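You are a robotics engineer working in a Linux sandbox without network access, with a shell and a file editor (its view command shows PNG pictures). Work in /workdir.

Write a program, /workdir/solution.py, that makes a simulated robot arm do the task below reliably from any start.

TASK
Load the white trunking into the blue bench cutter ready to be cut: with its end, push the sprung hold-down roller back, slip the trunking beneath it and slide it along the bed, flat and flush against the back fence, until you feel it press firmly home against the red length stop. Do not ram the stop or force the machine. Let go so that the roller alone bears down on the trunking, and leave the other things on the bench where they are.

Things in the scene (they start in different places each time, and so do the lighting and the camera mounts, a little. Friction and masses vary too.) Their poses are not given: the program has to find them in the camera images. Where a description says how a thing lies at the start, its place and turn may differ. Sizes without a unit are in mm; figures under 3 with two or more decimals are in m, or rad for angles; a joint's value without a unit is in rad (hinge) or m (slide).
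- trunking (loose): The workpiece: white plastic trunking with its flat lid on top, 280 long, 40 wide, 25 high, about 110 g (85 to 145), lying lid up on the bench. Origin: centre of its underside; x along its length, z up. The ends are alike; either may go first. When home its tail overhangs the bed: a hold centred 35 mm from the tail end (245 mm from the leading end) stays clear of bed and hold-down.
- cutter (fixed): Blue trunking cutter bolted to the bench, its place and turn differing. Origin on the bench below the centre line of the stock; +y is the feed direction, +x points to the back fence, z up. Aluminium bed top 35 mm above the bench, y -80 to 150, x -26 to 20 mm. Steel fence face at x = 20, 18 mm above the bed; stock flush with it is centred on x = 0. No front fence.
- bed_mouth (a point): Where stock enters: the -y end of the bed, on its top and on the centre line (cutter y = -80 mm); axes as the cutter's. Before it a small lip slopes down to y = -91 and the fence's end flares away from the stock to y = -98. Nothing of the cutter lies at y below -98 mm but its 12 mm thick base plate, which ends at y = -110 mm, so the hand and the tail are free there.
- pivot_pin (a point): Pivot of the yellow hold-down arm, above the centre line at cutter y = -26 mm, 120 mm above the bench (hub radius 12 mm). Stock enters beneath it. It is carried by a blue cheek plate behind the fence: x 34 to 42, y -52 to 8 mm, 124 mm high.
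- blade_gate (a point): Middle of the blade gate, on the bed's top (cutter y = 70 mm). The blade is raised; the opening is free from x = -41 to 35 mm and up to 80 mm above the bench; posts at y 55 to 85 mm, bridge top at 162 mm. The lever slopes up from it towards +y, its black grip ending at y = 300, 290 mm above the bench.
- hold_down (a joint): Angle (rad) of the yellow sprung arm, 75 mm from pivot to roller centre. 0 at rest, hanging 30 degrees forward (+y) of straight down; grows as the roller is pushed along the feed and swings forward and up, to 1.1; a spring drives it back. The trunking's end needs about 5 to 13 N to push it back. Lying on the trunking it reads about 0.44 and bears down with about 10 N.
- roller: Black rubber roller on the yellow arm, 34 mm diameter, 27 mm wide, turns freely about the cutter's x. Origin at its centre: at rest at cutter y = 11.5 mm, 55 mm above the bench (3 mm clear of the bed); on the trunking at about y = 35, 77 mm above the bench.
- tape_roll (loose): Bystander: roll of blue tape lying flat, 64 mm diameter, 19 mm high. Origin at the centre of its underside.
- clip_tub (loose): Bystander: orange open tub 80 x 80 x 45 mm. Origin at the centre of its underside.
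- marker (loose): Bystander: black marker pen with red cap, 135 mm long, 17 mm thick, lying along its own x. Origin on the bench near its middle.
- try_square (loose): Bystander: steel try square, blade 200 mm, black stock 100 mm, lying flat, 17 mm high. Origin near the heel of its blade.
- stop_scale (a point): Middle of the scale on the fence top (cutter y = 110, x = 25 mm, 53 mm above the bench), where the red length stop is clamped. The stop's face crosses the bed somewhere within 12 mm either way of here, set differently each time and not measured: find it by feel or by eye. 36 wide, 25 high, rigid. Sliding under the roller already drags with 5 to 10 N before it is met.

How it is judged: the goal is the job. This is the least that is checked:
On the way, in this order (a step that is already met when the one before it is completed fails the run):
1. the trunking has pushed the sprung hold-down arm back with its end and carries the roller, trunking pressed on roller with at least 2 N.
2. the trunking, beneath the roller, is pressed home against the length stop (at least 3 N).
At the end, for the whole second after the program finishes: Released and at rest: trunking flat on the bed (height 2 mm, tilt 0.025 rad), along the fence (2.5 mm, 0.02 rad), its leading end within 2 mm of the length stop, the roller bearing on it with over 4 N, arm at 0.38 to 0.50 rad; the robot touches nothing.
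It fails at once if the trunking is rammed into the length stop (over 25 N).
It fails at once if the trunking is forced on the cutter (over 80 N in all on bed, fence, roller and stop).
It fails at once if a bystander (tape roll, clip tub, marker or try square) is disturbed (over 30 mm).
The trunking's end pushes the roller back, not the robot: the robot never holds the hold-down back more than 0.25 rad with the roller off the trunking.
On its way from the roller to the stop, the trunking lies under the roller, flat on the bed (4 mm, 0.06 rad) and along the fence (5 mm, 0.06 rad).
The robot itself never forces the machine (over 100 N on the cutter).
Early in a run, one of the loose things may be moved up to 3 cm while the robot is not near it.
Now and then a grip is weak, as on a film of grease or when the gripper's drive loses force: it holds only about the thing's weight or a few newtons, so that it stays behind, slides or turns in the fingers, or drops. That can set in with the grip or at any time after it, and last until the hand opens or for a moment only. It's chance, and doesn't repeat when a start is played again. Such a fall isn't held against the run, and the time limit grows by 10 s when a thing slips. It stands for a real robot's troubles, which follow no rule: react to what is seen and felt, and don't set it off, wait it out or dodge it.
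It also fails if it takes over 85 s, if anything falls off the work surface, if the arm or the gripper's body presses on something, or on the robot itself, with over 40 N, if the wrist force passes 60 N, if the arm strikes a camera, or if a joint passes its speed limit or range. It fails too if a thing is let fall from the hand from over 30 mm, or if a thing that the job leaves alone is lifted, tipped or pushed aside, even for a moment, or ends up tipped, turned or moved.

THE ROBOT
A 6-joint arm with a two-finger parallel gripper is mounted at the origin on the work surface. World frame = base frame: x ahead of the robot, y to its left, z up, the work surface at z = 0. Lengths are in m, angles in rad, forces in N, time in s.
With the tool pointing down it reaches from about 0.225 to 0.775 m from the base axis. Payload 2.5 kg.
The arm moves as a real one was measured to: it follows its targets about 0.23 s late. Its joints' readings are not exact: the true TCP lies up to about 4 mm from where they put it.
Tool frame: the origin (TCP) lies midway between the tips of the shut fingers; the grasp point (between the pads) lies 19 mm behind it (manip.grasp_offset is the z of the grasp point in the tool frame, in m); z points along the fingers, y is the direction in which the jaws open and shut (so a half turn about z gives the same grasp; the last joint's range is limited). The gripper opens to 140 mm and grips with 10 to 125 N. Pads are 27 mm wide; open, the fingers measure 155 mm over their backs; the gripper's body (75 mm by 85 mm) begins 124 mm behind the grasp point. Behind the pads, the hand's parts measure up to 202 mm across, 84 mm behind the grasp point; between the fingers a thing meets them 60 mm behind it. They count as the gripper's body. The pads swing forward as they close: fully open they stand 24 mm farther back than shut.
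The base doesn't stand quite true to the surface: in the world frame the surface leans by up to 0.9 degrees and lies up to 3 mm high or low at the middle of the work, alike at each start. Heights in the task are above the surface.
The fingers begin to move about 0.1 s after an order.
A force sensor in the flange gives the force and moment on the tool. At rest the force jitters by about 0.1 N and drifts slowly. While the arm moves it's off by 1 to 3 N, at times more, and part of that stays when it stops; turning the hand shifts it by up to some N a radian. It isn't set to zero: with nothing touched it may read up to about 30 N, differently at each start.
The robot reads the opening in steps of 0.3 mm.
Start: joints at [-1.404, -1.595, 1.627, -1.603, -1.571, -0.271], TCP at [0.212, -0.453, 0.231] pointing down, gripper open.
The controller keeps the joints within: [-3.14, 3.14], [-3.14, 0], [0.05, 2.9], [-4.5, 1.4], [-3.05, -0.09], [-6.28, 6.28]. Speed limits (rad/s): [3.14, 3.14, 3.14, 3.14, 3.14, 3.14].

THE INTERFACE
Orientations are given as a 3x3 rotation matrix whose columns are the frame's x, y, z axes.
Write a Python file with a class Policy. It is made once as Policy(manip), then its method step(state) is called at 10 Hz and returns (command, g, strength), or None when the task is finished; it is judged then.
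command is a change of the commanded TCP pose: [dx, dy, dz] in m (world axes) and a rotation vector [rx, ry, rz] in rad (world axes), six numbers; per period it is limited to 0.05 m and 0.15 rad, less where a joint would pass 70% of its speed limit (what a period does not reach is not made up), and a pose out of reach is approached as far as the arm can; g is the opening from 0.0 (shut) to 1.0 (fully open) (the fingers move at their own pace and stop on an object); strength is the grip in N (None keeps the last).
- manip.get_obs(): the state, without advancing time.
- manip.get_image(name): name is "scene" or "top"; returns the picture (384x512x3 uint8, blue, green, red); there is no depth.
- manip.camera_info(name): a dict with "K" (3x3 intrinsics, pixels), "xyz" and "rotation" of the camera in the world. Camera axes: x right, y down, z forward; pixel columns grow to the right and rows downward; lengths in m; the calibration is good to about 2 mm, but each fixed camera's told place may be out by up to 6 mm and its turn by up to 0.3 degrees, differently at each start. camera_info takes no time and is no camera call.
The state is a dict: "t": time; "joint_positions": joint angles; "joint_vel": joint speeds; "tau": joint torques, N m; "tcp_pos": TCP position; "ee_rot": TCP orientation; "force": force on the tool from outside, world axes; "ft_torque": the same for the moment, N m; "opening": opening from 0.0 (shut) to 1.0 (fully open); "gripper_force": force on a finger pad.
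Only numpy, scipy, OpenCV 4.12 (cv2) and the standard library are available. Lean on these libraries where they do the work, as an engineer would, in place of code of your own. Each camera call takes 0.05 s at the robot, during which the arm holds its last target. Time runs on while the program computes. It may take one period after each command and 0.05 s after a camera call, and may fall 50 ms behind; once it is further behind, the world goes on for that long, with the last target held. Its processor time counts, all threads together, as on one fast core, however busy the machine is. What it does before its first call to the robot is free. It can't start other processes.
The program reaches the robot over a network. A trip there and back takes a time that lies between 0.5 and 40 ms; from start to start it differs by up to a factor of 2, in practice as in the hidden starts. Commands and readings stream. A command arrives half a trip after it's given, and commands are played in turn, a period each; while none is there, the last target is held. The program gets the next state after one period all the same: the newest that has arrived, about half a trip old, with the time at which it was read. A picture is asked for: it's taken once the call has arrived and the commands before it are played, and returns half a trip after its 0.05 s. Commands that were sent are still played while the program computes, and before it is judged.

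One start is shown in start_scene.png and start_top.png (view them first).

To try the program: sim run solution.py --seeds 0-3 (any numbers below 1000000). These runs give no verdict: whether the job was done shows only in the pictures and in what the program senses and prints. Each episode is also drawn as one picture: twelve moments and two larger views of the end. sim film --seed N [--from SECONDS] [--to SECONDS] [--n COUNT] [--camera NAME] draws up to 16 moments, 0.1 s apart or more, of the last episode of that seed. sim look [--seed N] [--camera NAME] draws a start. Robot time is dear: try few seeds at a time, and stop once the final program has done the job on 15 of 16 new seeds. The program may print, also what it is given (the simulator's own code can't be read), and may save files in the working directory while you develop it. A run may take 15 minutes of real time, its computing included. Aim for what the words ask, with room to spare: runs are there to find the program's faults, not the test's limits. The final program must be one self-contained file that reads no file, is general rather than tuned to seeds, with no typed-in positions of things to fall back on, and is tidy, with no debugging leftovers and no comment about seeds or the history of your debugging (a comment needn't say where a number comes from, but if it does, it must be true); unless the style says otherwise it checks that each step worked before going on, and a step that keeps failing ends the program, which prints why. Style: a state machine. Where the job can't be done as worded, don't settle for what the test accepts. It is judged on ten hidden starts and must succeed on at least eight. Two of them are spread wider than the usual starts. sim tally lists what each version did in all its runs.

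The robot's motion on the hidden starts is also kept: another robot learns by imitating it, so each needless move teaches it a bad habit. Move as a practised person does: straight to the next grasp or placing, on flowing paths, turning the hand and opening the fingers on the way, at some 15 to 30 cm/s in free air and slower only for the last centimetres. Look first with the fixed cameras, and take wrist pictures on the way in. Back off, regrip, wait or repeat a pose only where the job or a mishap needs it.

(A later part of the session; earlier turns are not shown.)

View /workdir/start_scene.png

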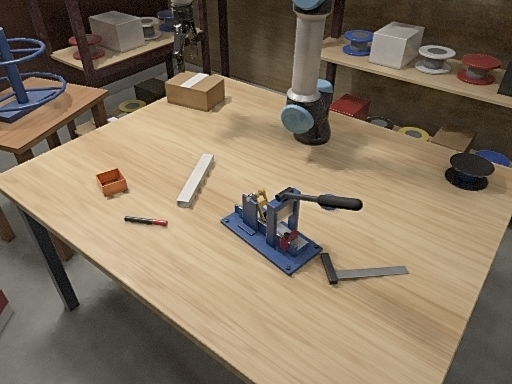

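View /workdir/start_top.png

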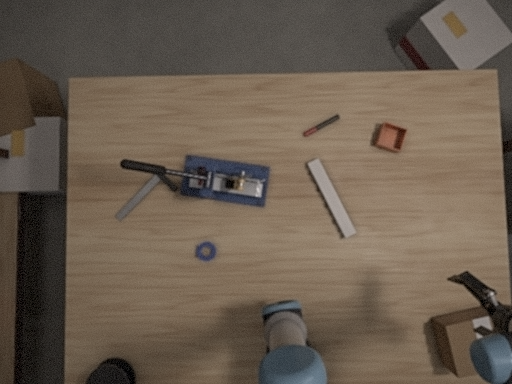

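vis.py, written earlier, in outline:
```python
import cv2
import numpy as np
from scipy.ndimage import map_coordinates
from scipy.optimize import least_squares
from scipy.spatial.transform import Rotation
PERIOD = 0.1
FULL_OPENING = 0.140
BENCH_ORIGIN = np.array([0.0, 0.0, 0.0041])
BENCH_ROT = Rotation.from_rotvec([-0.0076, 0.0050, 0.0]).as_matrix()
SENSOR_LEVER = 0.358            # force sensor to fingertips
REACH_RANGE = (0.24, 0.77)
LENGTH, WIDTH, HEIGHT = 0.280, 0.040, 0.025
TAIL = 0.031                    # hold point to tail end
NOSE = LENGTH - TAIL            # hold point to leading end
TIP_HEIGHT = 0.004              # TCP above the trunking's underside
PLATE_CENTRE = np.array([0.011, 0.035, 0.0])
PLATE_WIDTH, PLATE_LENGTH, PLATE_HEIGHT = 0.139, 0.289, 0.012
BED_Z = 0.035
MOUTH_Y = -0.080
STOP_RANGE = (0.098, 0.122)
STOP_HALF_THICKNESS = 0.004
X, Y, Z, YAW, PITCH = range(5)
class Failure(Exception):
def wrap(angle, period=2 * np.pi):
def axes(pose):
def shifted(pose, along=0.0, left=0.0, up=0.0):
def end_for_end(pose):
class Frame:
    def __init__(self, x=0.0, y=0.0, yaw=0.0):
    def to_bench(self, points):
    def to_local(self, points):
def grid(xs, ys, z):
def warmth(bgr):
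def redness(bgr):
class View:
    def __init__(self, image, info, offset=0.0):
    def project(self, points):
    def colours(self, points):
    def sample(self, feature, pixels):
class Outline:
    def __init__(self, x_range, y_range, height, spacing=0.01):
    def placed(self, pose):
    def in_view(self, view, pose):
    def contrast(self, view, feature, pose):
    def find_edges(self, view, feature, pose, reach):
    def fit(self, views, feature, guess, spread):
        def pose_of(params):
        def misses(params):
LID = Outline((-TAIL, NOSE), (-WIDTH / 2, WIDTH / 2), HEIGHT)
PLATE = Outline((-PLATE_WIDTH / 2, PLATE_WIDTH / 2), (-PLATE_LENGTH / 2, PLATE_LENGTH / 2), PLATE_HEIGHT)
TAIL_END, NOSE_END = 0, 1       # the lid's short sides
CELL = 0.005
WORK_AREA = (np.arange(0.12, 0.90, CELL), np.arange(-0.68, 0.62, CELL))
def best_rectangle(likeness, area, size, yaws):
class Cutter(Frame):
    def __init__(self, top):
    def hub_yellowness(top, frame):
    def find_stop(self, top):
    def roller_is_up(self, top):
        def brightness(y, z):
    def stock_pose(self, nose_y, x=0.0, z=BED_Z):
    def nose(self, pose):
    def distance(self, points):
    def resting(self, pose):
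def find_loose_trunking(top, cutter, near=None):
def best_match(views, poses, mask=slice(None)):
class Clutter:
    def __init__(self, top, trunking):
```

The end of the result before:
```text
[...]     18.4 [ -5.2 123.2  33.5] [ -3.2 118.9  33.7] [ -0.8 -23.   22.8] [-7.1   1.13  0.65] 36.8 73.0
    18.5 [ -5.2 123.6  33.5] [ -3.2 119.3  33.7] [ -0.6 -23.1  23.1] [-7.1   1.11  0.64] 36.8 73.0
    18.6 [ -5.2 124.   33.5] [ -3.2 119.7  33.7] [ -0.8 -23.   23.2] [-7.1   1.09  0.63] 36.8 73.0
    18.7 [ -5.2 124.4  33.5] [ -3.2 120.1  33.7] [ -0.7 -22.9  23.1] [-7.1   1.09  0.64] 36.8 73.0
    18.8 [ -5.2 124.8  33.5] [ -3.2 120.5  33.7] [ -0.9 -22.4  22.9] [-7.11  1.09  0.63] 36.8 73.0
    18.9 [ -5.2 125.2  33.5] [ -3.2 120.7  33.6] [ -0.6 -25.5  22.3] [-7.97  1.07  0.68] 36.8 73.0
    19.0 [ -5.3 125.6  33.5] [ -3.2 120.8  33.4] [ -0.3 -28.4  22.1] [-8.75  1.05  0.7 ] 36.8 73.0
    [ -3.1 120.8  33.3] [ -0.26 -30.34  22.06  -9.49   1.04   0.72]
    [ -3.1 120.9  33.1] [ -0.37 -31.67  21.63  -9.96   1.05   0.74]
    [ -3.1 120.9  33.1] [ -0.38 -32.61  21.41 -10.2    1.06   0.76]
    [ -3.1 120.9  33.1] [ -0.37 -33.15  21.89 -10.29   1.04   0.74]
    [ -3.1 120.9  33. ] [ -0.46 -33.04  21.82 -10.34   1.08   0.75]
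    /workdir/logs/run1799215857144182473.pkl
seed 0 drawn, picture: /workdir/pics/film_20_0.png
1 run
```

View /workdir/pics/film_20_0.png

```bash
cd /workdir; cat > show.py <<'E'
import sys,pickle,glob
from vis import *
np.set_printoptions(precision=1,suppress=True,linewidth=200)
f=sys.argv[1] if len(sys.argv)>1 else sorted(glob.glob('logs/run*'))[-1]
d=pickle.load(open(f,'rb')); T=[]
for n,im,ci,h,t,t0 in d['pics'][2:][:16]:
    v=View(im,ci,d['off'][n]); c=v.project(shifted(h,.14)[:3]).astype(int); c=np.clip(c,[80,60],[432,324]); o=c-[80,60]
    k=3; z=cv2.resize(im[o[1]:o[1]+120,o[0]:o[0]+160],None,fx=k,fy=k,interpolation=cv2.INTER_CUBIC)
    for p in v.project(LID.placed(h))[::2]: cv2.circle(z,tuple(((p-o+.5)*k).astype(int).tolist()),1,(0,0,255),-1)
    cv2.putText(z,'%.2f %.2f'%(t0,t),(4,16),0,.6,(0,255,0),2); T.append(z)
while len(T)%4: T.append(0*T[0])
cv2.imwrite('z1.png',np.vstack([np.hstack(T[i:i+4]) for i in range(0,len(T),4)]))
E
python3 show.py; python3 -c "
import pickle,glob,numpy as np
np.set_printoptions(precision=2,suppress=True,linewidth=200)
L=pickle.load(open(sorted(glob.glob('logs/run*'))[-1],'rb'))['log']
for st,c,h in L[:70]+L[-22:]: print('%.2f'%st['t'],(c*1e3).round(0),(h*1e3).round(1),(st['force']-L[0][0]['force']).round(1),st['ft_torque']-L[0][0]['ft_torque'],round(st['opening']*140,1),round(st['gripper_force'],1))
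"
```

View /workdir/z1.png

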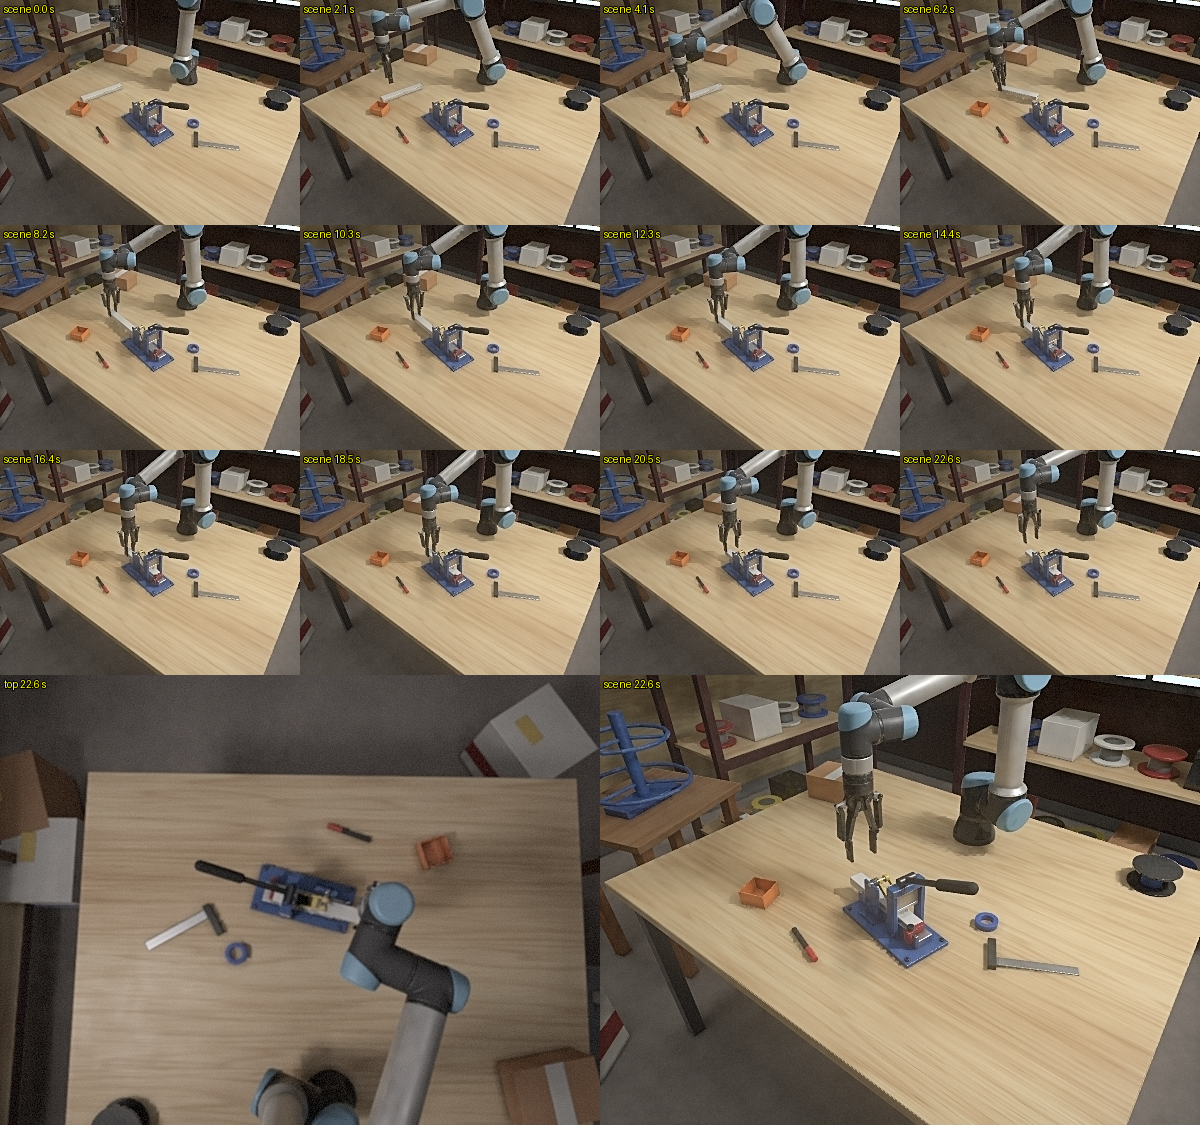

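```text
0.00 [ 213. -454.  220. 2014.    5.] [ 210.9 -454.5  220.7 2008.6    4.8] [0. 0. 0.] [0. 0. 0.] 140.0 0.0
0.33 [ 221. -452.  218. 2030.    5.] [ 210.9 -454.5  220.7 2008.7    4.8] [-0.2  0.2 -0.2] [-0.    0.04  0.  ] 140.0 0.0
0.43 [ 233. -450.  215. 2055.    5.] [ 211.5 -454.4  220.5 2010.1    4.7] [-0.5 -0.4 -0.2] [-0.02  0.05 -0.01] 124.0 0.0
0.53 [ 248. -446.  211. 2089.    4.] [ 214.3 -453.8  219.8 2016.2    4.7] [-1.1  0.5 -1.2] [-0.02  0.07  0.  ] 98.8 0.0
0.63 [ 267. -442.  205. 2129.    4.] [ 220.5 -452.6  218.2 2029.5    4.5] [-1.4  0.5 -0.6] [-0.    0.08 -0.  ] 73.9 0.0
0.73 [ 288. -438.  199. 2176.    4.] [ 230.4 -450.5  215.4 2051.     4.5] [-2.  -0.4 -0.3] [ 0.02  0.08 -0.  ] 68.1 0.0
0.83 [ 312. -433.  192. 2228.    4.] [ 244.1 -447.8  211.8 2080.4    4.2] [-2.8 -0.6  0.7] [-0.01  0.09  0.  ] 68.1 0.0
0.93 [ 338. -427.  184. 2283.    3.] [ 261.1 -444.3  207.  2117.1    4. ] [-1.7 -0.4 -1.7] [-0.02  0.08  0.  ] 68.1 0.0
1.03 [ 365. -421.  176. 2341.    3.] [ 281.  -440.2  201.3 2160.2    3.7] [-1.2  1.1  1.3] [-0.    0.07 -0.01] 68.1 0.0
1.13 [ 392. -415.  167. 2400.    3.] [ 303.4 -435.6  194.8 2208.7    3.5] [-1.   1.2 -0.4] [0.   0.09 0.  ] 68.1 0.0
1.23 [ 420. -409.  157. 2461.    2.] [ 327.8 -430.5  187.4 2261.4    3.2] [-2.   0.4 -0.4] [-0.02  0.07 -0.01] 68.1 0.0
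1.33 [ 448. -403.  147. 2520.    2.] [ 353.7 -425.1  179.4 2317.3    2.9] [-4.   0.5 -0.5] [-0.    0.08 -0.01] 68.1 0.0
1.43 [ 474. -397.  137. 2578.    2.] [ 380.5 -419.4  170.8 2375.4    2.5] [-1.9 -1.4 -0.4] [-0.02  0.08 -0.01] 68.1 0.0
1.53 [ 500. -392.  126. 2633.    1.] [ 407.8 -413.5  161.6 2434.4    2.2] [-3.9  1.  -0.7] [-0.03  0.08 -0.01] 68.1 0.0
1.63 [ 524. -387.  116. 2684.    1.] [ 435.1 -407.6  152.  2493.3    1.9] [-2.6 -0.2  1.7] [-0.03  0.04 -0.01] 68.1 0.0
1.73 [ 545. -382.  105. 2730.    1.] [ 461.8 -401.8  141.9 2550.9    1.6] [-1.8  1.  -0.2] [-0.03  0.05  0.  ] 68.1 0.0
1.83 [ 564. -378.   95. 2770.    0.] [ 487.5 -396.1  131.6 2606.4    1.4] [-3.4  0.1 -0.1] [-0.03  0.06  0.02] 68.1 0.0
1.93 [ 579. -375.   84. 2803.    0.] [ 511.7 -390.7  121.1 2658.4    1. ] [-1.9 -0.1  0.7] [-0.03  0.06  0.01] 68.1 0.0
2.03 [ 590. -372.   74. 2828.    0.] [ 533.7 -385.8  110.5 2705.8    0.8] [-2.1  0.3  0.3] [-0.04  0.03 -0.  ] 68.1 0.0
2.13 [ 597. -371.   64. 2843.    0.] [ 553.2 -381.3   99.8 2747.8    0.6] [-4.2 -0.2  0.6] [-0.02  0.04 -0.01] 68.1 0.0
2.23 [ 599. -370.   54. 2848.    0.] [ 569.5 -377.5   89.3 2782.9    0.3] [-4.2  0.1  0.4] [-0.03  0.04 -0.  ] 68.1 0.0
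2.33 [ 599. -370.   45. 2848.    0.] [ 582.2 -374.5   78.8 2810.4    0.2] [-3.3  0.9 -0.1] [-0.06  0.02  0.  ] 68.1 0.0
2.58 [ 599. -370.   37. 2848.    0.] [ 596.8 -370.8   58.7 2842.2    0.5] [-4.  -0.7  0.1] [-0.05  0.06 -0.01] 68.1 0.0
2.68 [ 599. -370.   29. 2848.    0.] [ 598.4 -370.6   54.  2845.4   -0.1] [-4.5 -0.9 -0.2] [-0.07  0.08 -0.  ] 68.1 0.0
2.78 [ 599. -370.   22. 2848.    0.] [ 599.  -370.5   47.5 2846.8   -0.1] [-3.3 -0.7 -1.1] [-0.06  0.08  0.  ] 68.1 0.0
2.88 [ 599. -370.   16. 2848.    0.] [ 599.3 -370.4   40.  2847.4   -0.1] [-4.2 -1.6  0.3] [-0.04  0.1  -0.01] 68.1 0.0
2.98 [ 599. -370.   10. 2848.    0.] [ 599.4 -370.4   32.5 2847.7   -0. ] [-4.2 -1.3  0.4] [-0.06  0.09 -0.01] 68.1 0.0
3.08 [ 599. -370.    6. 2848.    0.] [ 599.5 -370.4   25.3 2847.7    0. ] [-3.5 -0.1  0.2] [-0.06  0.09 -0.  ] 68.1 0.0
3.18 [ 599. -370.    3. 2848.    0.] [ 599.4 -370.4   18.9 2847.8    0. ] [-4.4 -1.4 -0.4] [-0.07  0.1  -0.  ] 68.1 0.0
3.28 [ 599. -370.    1. 2848.    0.] [ 599.4 -370.3   13.3 2847.8    0.1] [-4.4 -1.   0.2] [-0.07  0.1  -0.  ] 68.1 0.0
3.38 [ 599. -370.    0. 2848.    0.] [ 599.4 -370.3    8.6 2847.8    0.1] [-4.6 -1.1 -0.5] [-0.05  0.1  -0.02] 68.1 0.0
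3.48 [ 599. -370.    0. 2848.    0.] [ 599.4 -370.3    5.  2847.8    0.1] [-4.8 -0.3  0.1] [-0.05  0.12 -0.01] 68.1 0.0
3.58 [ 599. -370.    0. 2848.    0.] [ 599.4 -370.3    2.5 2847.9    0.1] [-4.6 -1.   0. ] [-0.08  0.11 -0.  ] 68.1 0.0
3.68 [ 599. -370.    0. 2848.    0.] [ 599.4 -370.3    1.1 2847.8    0.2] [-4.4 -0.7 -0.1] [-0.07  0.09 -0.  ] 68.1 0.0
3.78 [ 599. -370.    0. 2848.    0.] [ 599.4 -370.3    0.5 2847.9    0. ] [-4.5 -1.3 -0.2] [-0.06  0.11 -0.01] 68.1 0.0
3.88 [ 599. -370.    0. 2848.    0.] [ 599.4 -370.3    0.2 2847.9    0. ] [-4.4 -1.1 -0.3] [-0.07  0.09 -0.02] 51.8 0.0
3.98 [ 599. -370.    0. 2848.    0.] [ 599.7 -370.7    0.7 2847.8   -1.2] [-5.1 -1.4  3.4] [-0.3   0.24 -0.03] 36.8 70.9
4.08 [ 599. -370.    0. 2848.    0.] [ 599.7 -370.7    0.8 2847.7   -1.3] [-5.5 -0.9  6.1] [-0.14  0.4  -0.02] 36.8 71.2
4.18 [ 599. -370.    0. 2848.    0.] [ 599.7 -370.7    0.8 2847.8   -1.3] [-5.4 -0.9  6.1] [-0.13  0.43 -0.01] 36.8 71.2
4.28 [ 599. -370.    3. 2848.    0.] [ 599.7 -370.7    0.8 2847.8   -1.3] [-5.4 -0.8  6. ] [-0.12  0.44 -0.02] 36.8 71.2
4.38 [ 599. -370.   10. 2848.    0.] [ 599.7 -370.7    0.8 2847.8   -1.4] [-5.  -1.3  5.5] [-0.2   0.33 -0.02] 36.8 71.1
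4.48 [ 599. -370.   20. 2848.    0.] [ 599.5 -370.4    1.  2847.8   -0.4] [-4.5 -0.8 -1.2] [-0.17  0.05  0.05] 36.8 70.6
4.58 [ 599. -370.   29. 2844.    0.] [ 599.3 -370.2    3.4 2847.9    0.4] [-4.1 -1.  -1.9] [-0.1  -0.01 -0.01] 36.8 70.5
4.68 [ 597. -369.   36. 2818.    0.] [ 599.4 -370.2    8.9 2847.8    0.5] [-5.1 -2.1 -1.2] [-0.1  0.   0. ] 36.8 70.5
4.86 [ 592. -367.   39. 2767.    0.] [ 599.3 -370.3   21.7 2845.8   -0.2] [-4.  -1.6 -1.6] [-0.14 -0.01  0.01] 36.8 70.5
4.96 [ 585. -364.   39. 2696.    0.] [ 598.5 -370.    27.3 2837.7    0.1] [-4.1 -0.9 -1.5] [-0.13 -0.03 -0.01] 36.8 70.5
5.06 [ 577. -361.   39. 2608.    0.] [ 596.4 -369.    32.5 2814.7   -0.1] [-3.7 -1.7 -1.9] [-0.13 -0.06 -0.01] 36.8 70.6
5.16 [ 567. -356.   39. 2505.    0.] [ 592.5 -367.3   36.  2772.7   -0.3] [-5.2 -1.9 -2.7] [-0.14 -0.04  0.01] 36.8 70.6
5.33 [ 556. -352.   39. 2392.    0.] [ 582.6 -363.1   38.3 2669.9    0. ] [-3.4 -0.5 -1.8] [-0.09 -0.02 -0.  ] 36.8 70.6
5.43 [ 545. -347.   39. 2270.    0.] [ 577.  -360.7   38.7 2609.6   -0. ] [-2.8 -0.8 -1.6] [-0.14 -0.08 -0.  ] 36.8 70.6
5.53 [ 533. -342.   39. 2144.    0.] [ 569.3 -357.4   38.9 2527.7    0.1] [-2.  -0.8 -0.7] [-0.11 -0.06 -0.01] 36.8 70.6
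5.63 [ 521. -336.   39. 2017.    0.] [ 559.8 -353.3   39.  2427.7    0.2] [-3.3  0.6 -1.2] [-0.1  -0.04  0.01] 36.8 70.6
5.81 [ 509. -331.   39. 1892.    0.] [ 542.4 -345.9   39.1 2245.7    0.2] [-0.7  0.3 -1. ] [-0.05 -0.01 -0.01] 36.8 70.6
5.91 [ 498. -326.   39. 1771.    0.] [ 534.2 -342.3   39.1 2157.6    0.1] [ 0.1 -0.8 -0.8] [-0.12 -0.09 -0.01] 36.8 70.6
6.01 [ 487. -322.   39. 1658.    0.] [ 524.4 -338.1   39.1 2053.9    0.1] [ 0.3  1.  -0.5] [-0.08 -0.07 -0.  ] 36.8 70.6
6.11 [ 477. -318.   39. 1557.    0.] [ 513.7 -333.5   39.1 1940.3    0.1] [ 0.7  0.2 -0.7] [-0.09 -0.05  0.02] 36.8 70.6
6.28 [ 469. -314.   39. 1470.    0.] [ 496.1 -326.    39.1 1756.2    0.1] [-0.5 -0.4 -1.2] [-0.06 -0.04  0.01] 36.8 70.6
6.38 [ 463. -311.   39. 1401.    0.] [ 488.7 -322.7   39.1 1676.7    0. ] [ 1.7 -1.1 -1.2] [-0.08 -0.09 -0.  ] 36.8 70.6
6.48 [ 458. -309.   39. 1353.    0.] [ 480.8 -319.3   39.1 1593.2    0. ] [ 1.  -1.4 -1.3] [-0.08 -0.09  0.01] 36.8 70.6
6.58 [ 456. -308.   39. 1328.    0.] [ 473.2 -316.    39.  1512.5    0.1] [ 1.5 -1.6 -1.4] [-0.06 -0.07  0.02] 36.8 70.6
6.76 [ 456. -308.   39. 1326.    0.] [ 463.  -311.6   39.  1405.     0. ] [ 2.2 -1.6 -0.9] [-0.09 -0.05 -0.01] 36.8 70.6
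6.86 [ 456. -308.   39. 1326.    0.] [ 459.7 -310.1   39.  1370.2   -0. ] [ 2.9 -1.6 -0.8] [-0.07 -0.07  0.03] 36.8 70.6
6.96 [ 456. -308.   39. 1326.    0.] [ 457.6 -309.3   39.  1347.6   -0.1] [ 2.5 -1.8 -1. ] [-0.11 -0.08  0.01] 36.8 70.6
7.06 [ 456. -307.   39. 1326.    0.] [ 456.5 -308.7   39.  1335.9    0. ] [ 2.9 -1.8 -1.3] [-0.11 -0.08  0.01] 36.8 70.6
7.32 [ 457. -304.   39. 1325.    0.] [ 455.7 -308.3   38.9 1327.2    0. ] [ 3.2 -1.8 -1.4] [-0.1  -0.11  0.  ] 36.8 70.6
7.42 [ 458. -299.   39. 1324.    0.] [ 455.7 -308.    38.9 1326.5    0. ] [ 2.7 -1.8 -1.6] [-0.13 -0.09  0.01] 36.8 70.6
7.52 [ 459. -293.   39. 1322.    0.] [ 455.9 -306.8   38.9 1325.8    0. ] [ 3.4 -2.  -1.4] [-0.14 -0.09  0.01] 36.8 70.6
7.62 [ 460. -287.   39. 1321.    0.] [ 456.5 -304.1   38.9 1325.     0. ] [ 3.1 -1.9 -1.5] [-0.13 -0.1   0.02] 36.8 70.6
7.72 [ 462. -281.   39. 1319.    0.] [ 457.4 -300.1   38.9 1323.9    0. ] [ 3.2 -1.6 -1.6] [-0.14 -0.08  0.02] 36.8 70.6
7.82 [ 463. -275.   39. 1317.    0.] [ 458.6 -295.    38.9 1322.6    0. ] [ 3.2 -1.5 -1.4] [-0.12 -0.09  0.01] 36.8 70.6
19.02 [ 514.  -71.   34. 1315.    0.] [ 514.2  -75.9   35.4 1313.3   -7.9] [ -4.9 -29.   21.5] [-8.3   3.04  0.72] 36.8 73.0
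19.12 [ 514.  -71.   34. 1315.    0.] [ 514.2  -75.8   35.4 1313.1   -8.6] [ -5.2 -30.8  21.5] [-9.02  3.21  0.74] 36.8 72.9
19.22 [ 514.  -71.   34. 1315.    0.] [ 514.2  -75.8   35.4 1313.    -9. ] [ -5.7 -32.1  21.1] [-9.48  3.33  0.76] 36.8 72.9
19.32 [ 514.  -71.   34. 1315.    0.] [ 514.2  -75.8   35.4 1312.9   -9.3] [ -5.9 -33.   20.9] [-9.71  3.4   0.78] 36.8 72.9
19.42 [ 514.  -71.   34. 1315.    0.] [ 514.2  -75.8   35.4 1312.8   -9.4] [ -6.  -33.5  21.4] [-9.8   3.41  0.77] 36.8 72.9
19.52 [ 514.  -71.   34. 1315.    0.] [ 514.2  -75.8   35.4 1312.8   -9.4] [ -6.1 -33.4  21.3] [-9.84  3.46  0.78] 36.8 72.9
19.62 [ 514.  -71.   34. 1315.    0.] [ 514.2  -75.8   35.4 1312.8   -9.5] [ -6.  -33.5  21.2] [-9.86  3.43  0.79] 36.8 72.9
19.72 [ 514.  -71.   34. 1315.    0.] [ 513.9  -71.9   34.  1313.7   -1. ] [ 2.4 -1.2 -0.3] [ 0.17 -0.12  0.  ] 52.8 0.0
19.82 [ 514.  -71.   34. 1315.    0.] [ 513.8  -70.9   33.6 1314.7   -0. ] [ 2.8 -2.2  0.2] [ 0.   -0.11  0.02] 67.8 0.0
19.92 [ 514.  -71.   38. 1315.    0.] [ 513.7  -70.9   33.5 1314.8   -0. ] [ 3.1 -2.1 -0.1] [-0.   -0.13  0.02] 68.1 0.0
20.02 [ 514.  -71.   49. 1315.    0.] [ 513.8  -70.8   33.5 1314.9   -0. ] [ 3.  -1.9 -0.4] [-0.   -0.12  0.  ] 68.1 0.0
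20.12 [ 514.  -71.   65. 1315.    0.] [ 513.7  -70.8   34.6 1314.8    0. ] [ 2.9 -1.9 -0.5] [ 0.01 -0.11  0.01] 68.1 0.0
20.22 [ 514.  -71.   84. 1315.    0.] [ 513.6  -70.8   38.9 1314.9    0.1] [ 2.1 -2.1 -0.8] [ 0.02 -0.11  0.  ] 68.1 0.0
20.32 [ 514.  -71.  102. 1315.    0.] [ 513.8  -70.8   47.9 1314.9    0.1] [ 3.6 -1.6 -1.1] [ 0.01 -0.13  0.01] 68.1 0.0
20.42 [ 514.  -71.  118. 1315.    0.] [ 514.   -70.9   61.1 1314.9    0.1] [ 3.4 -1.4 -1. ] [ 0.03 -0.13  0.03] 68.1 0.0
20.52 [ 514.  -71.  129. 1315.    0.] [ 514.2  -71.    77.  1314.9    0. ] [ 1.8 -2.2 -0.2] [ 0.02 -0.13  0.02] 68.1 0.0
20.62 [ 514.  -71.  134. 1315.    0.] [ 514.4  -71.1   93.7 1314.9   -0. ] [ 3.9 -1.8 -1.1] [ 0.03 -0.13  0.01] 68.1 0.0
20.72 [ 514.  -71.  134. 1315.    0.] [ 514.4  -71.1  109.1 1314.9   -0.1] [ 2.8 -2.2 -1.1] [ 0.02 -0.13  0.01] 68.1 0.0
20.82 [ 514.  -71.  134. 1315.    0.] [ 514.3  -71.   120.8 1314.9   -0.1] [ 2.3 -2.1 -0.1] [ 0.01 -0.11  0.02] 68.1 0.0
20.92 [ 514.  -71.  134. 1315.    0.] [ 514.1  -71.   127.7 1314.9   -0.1] [ 2.  -1.9 -1. ] [ 0.03 -0.1   0.02] 68.1 0.0
21.02 [ 514.  -71.  134. 1315.    0.] [ 514.   -70.9  131.  1314.9   -0. ] [ 2.6 -1.3  0. ] [ 0.02 -0.12  0.01] 68.1 0.0
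21.12 [ 514.  -71.  134. 1315.    0.] [ 513.9  -70.9  132.5 1314.9   -0.1] [ 3.  -1.3 -0.7] [ 0.03 -0.11  0.02] 68.1 0.0
```

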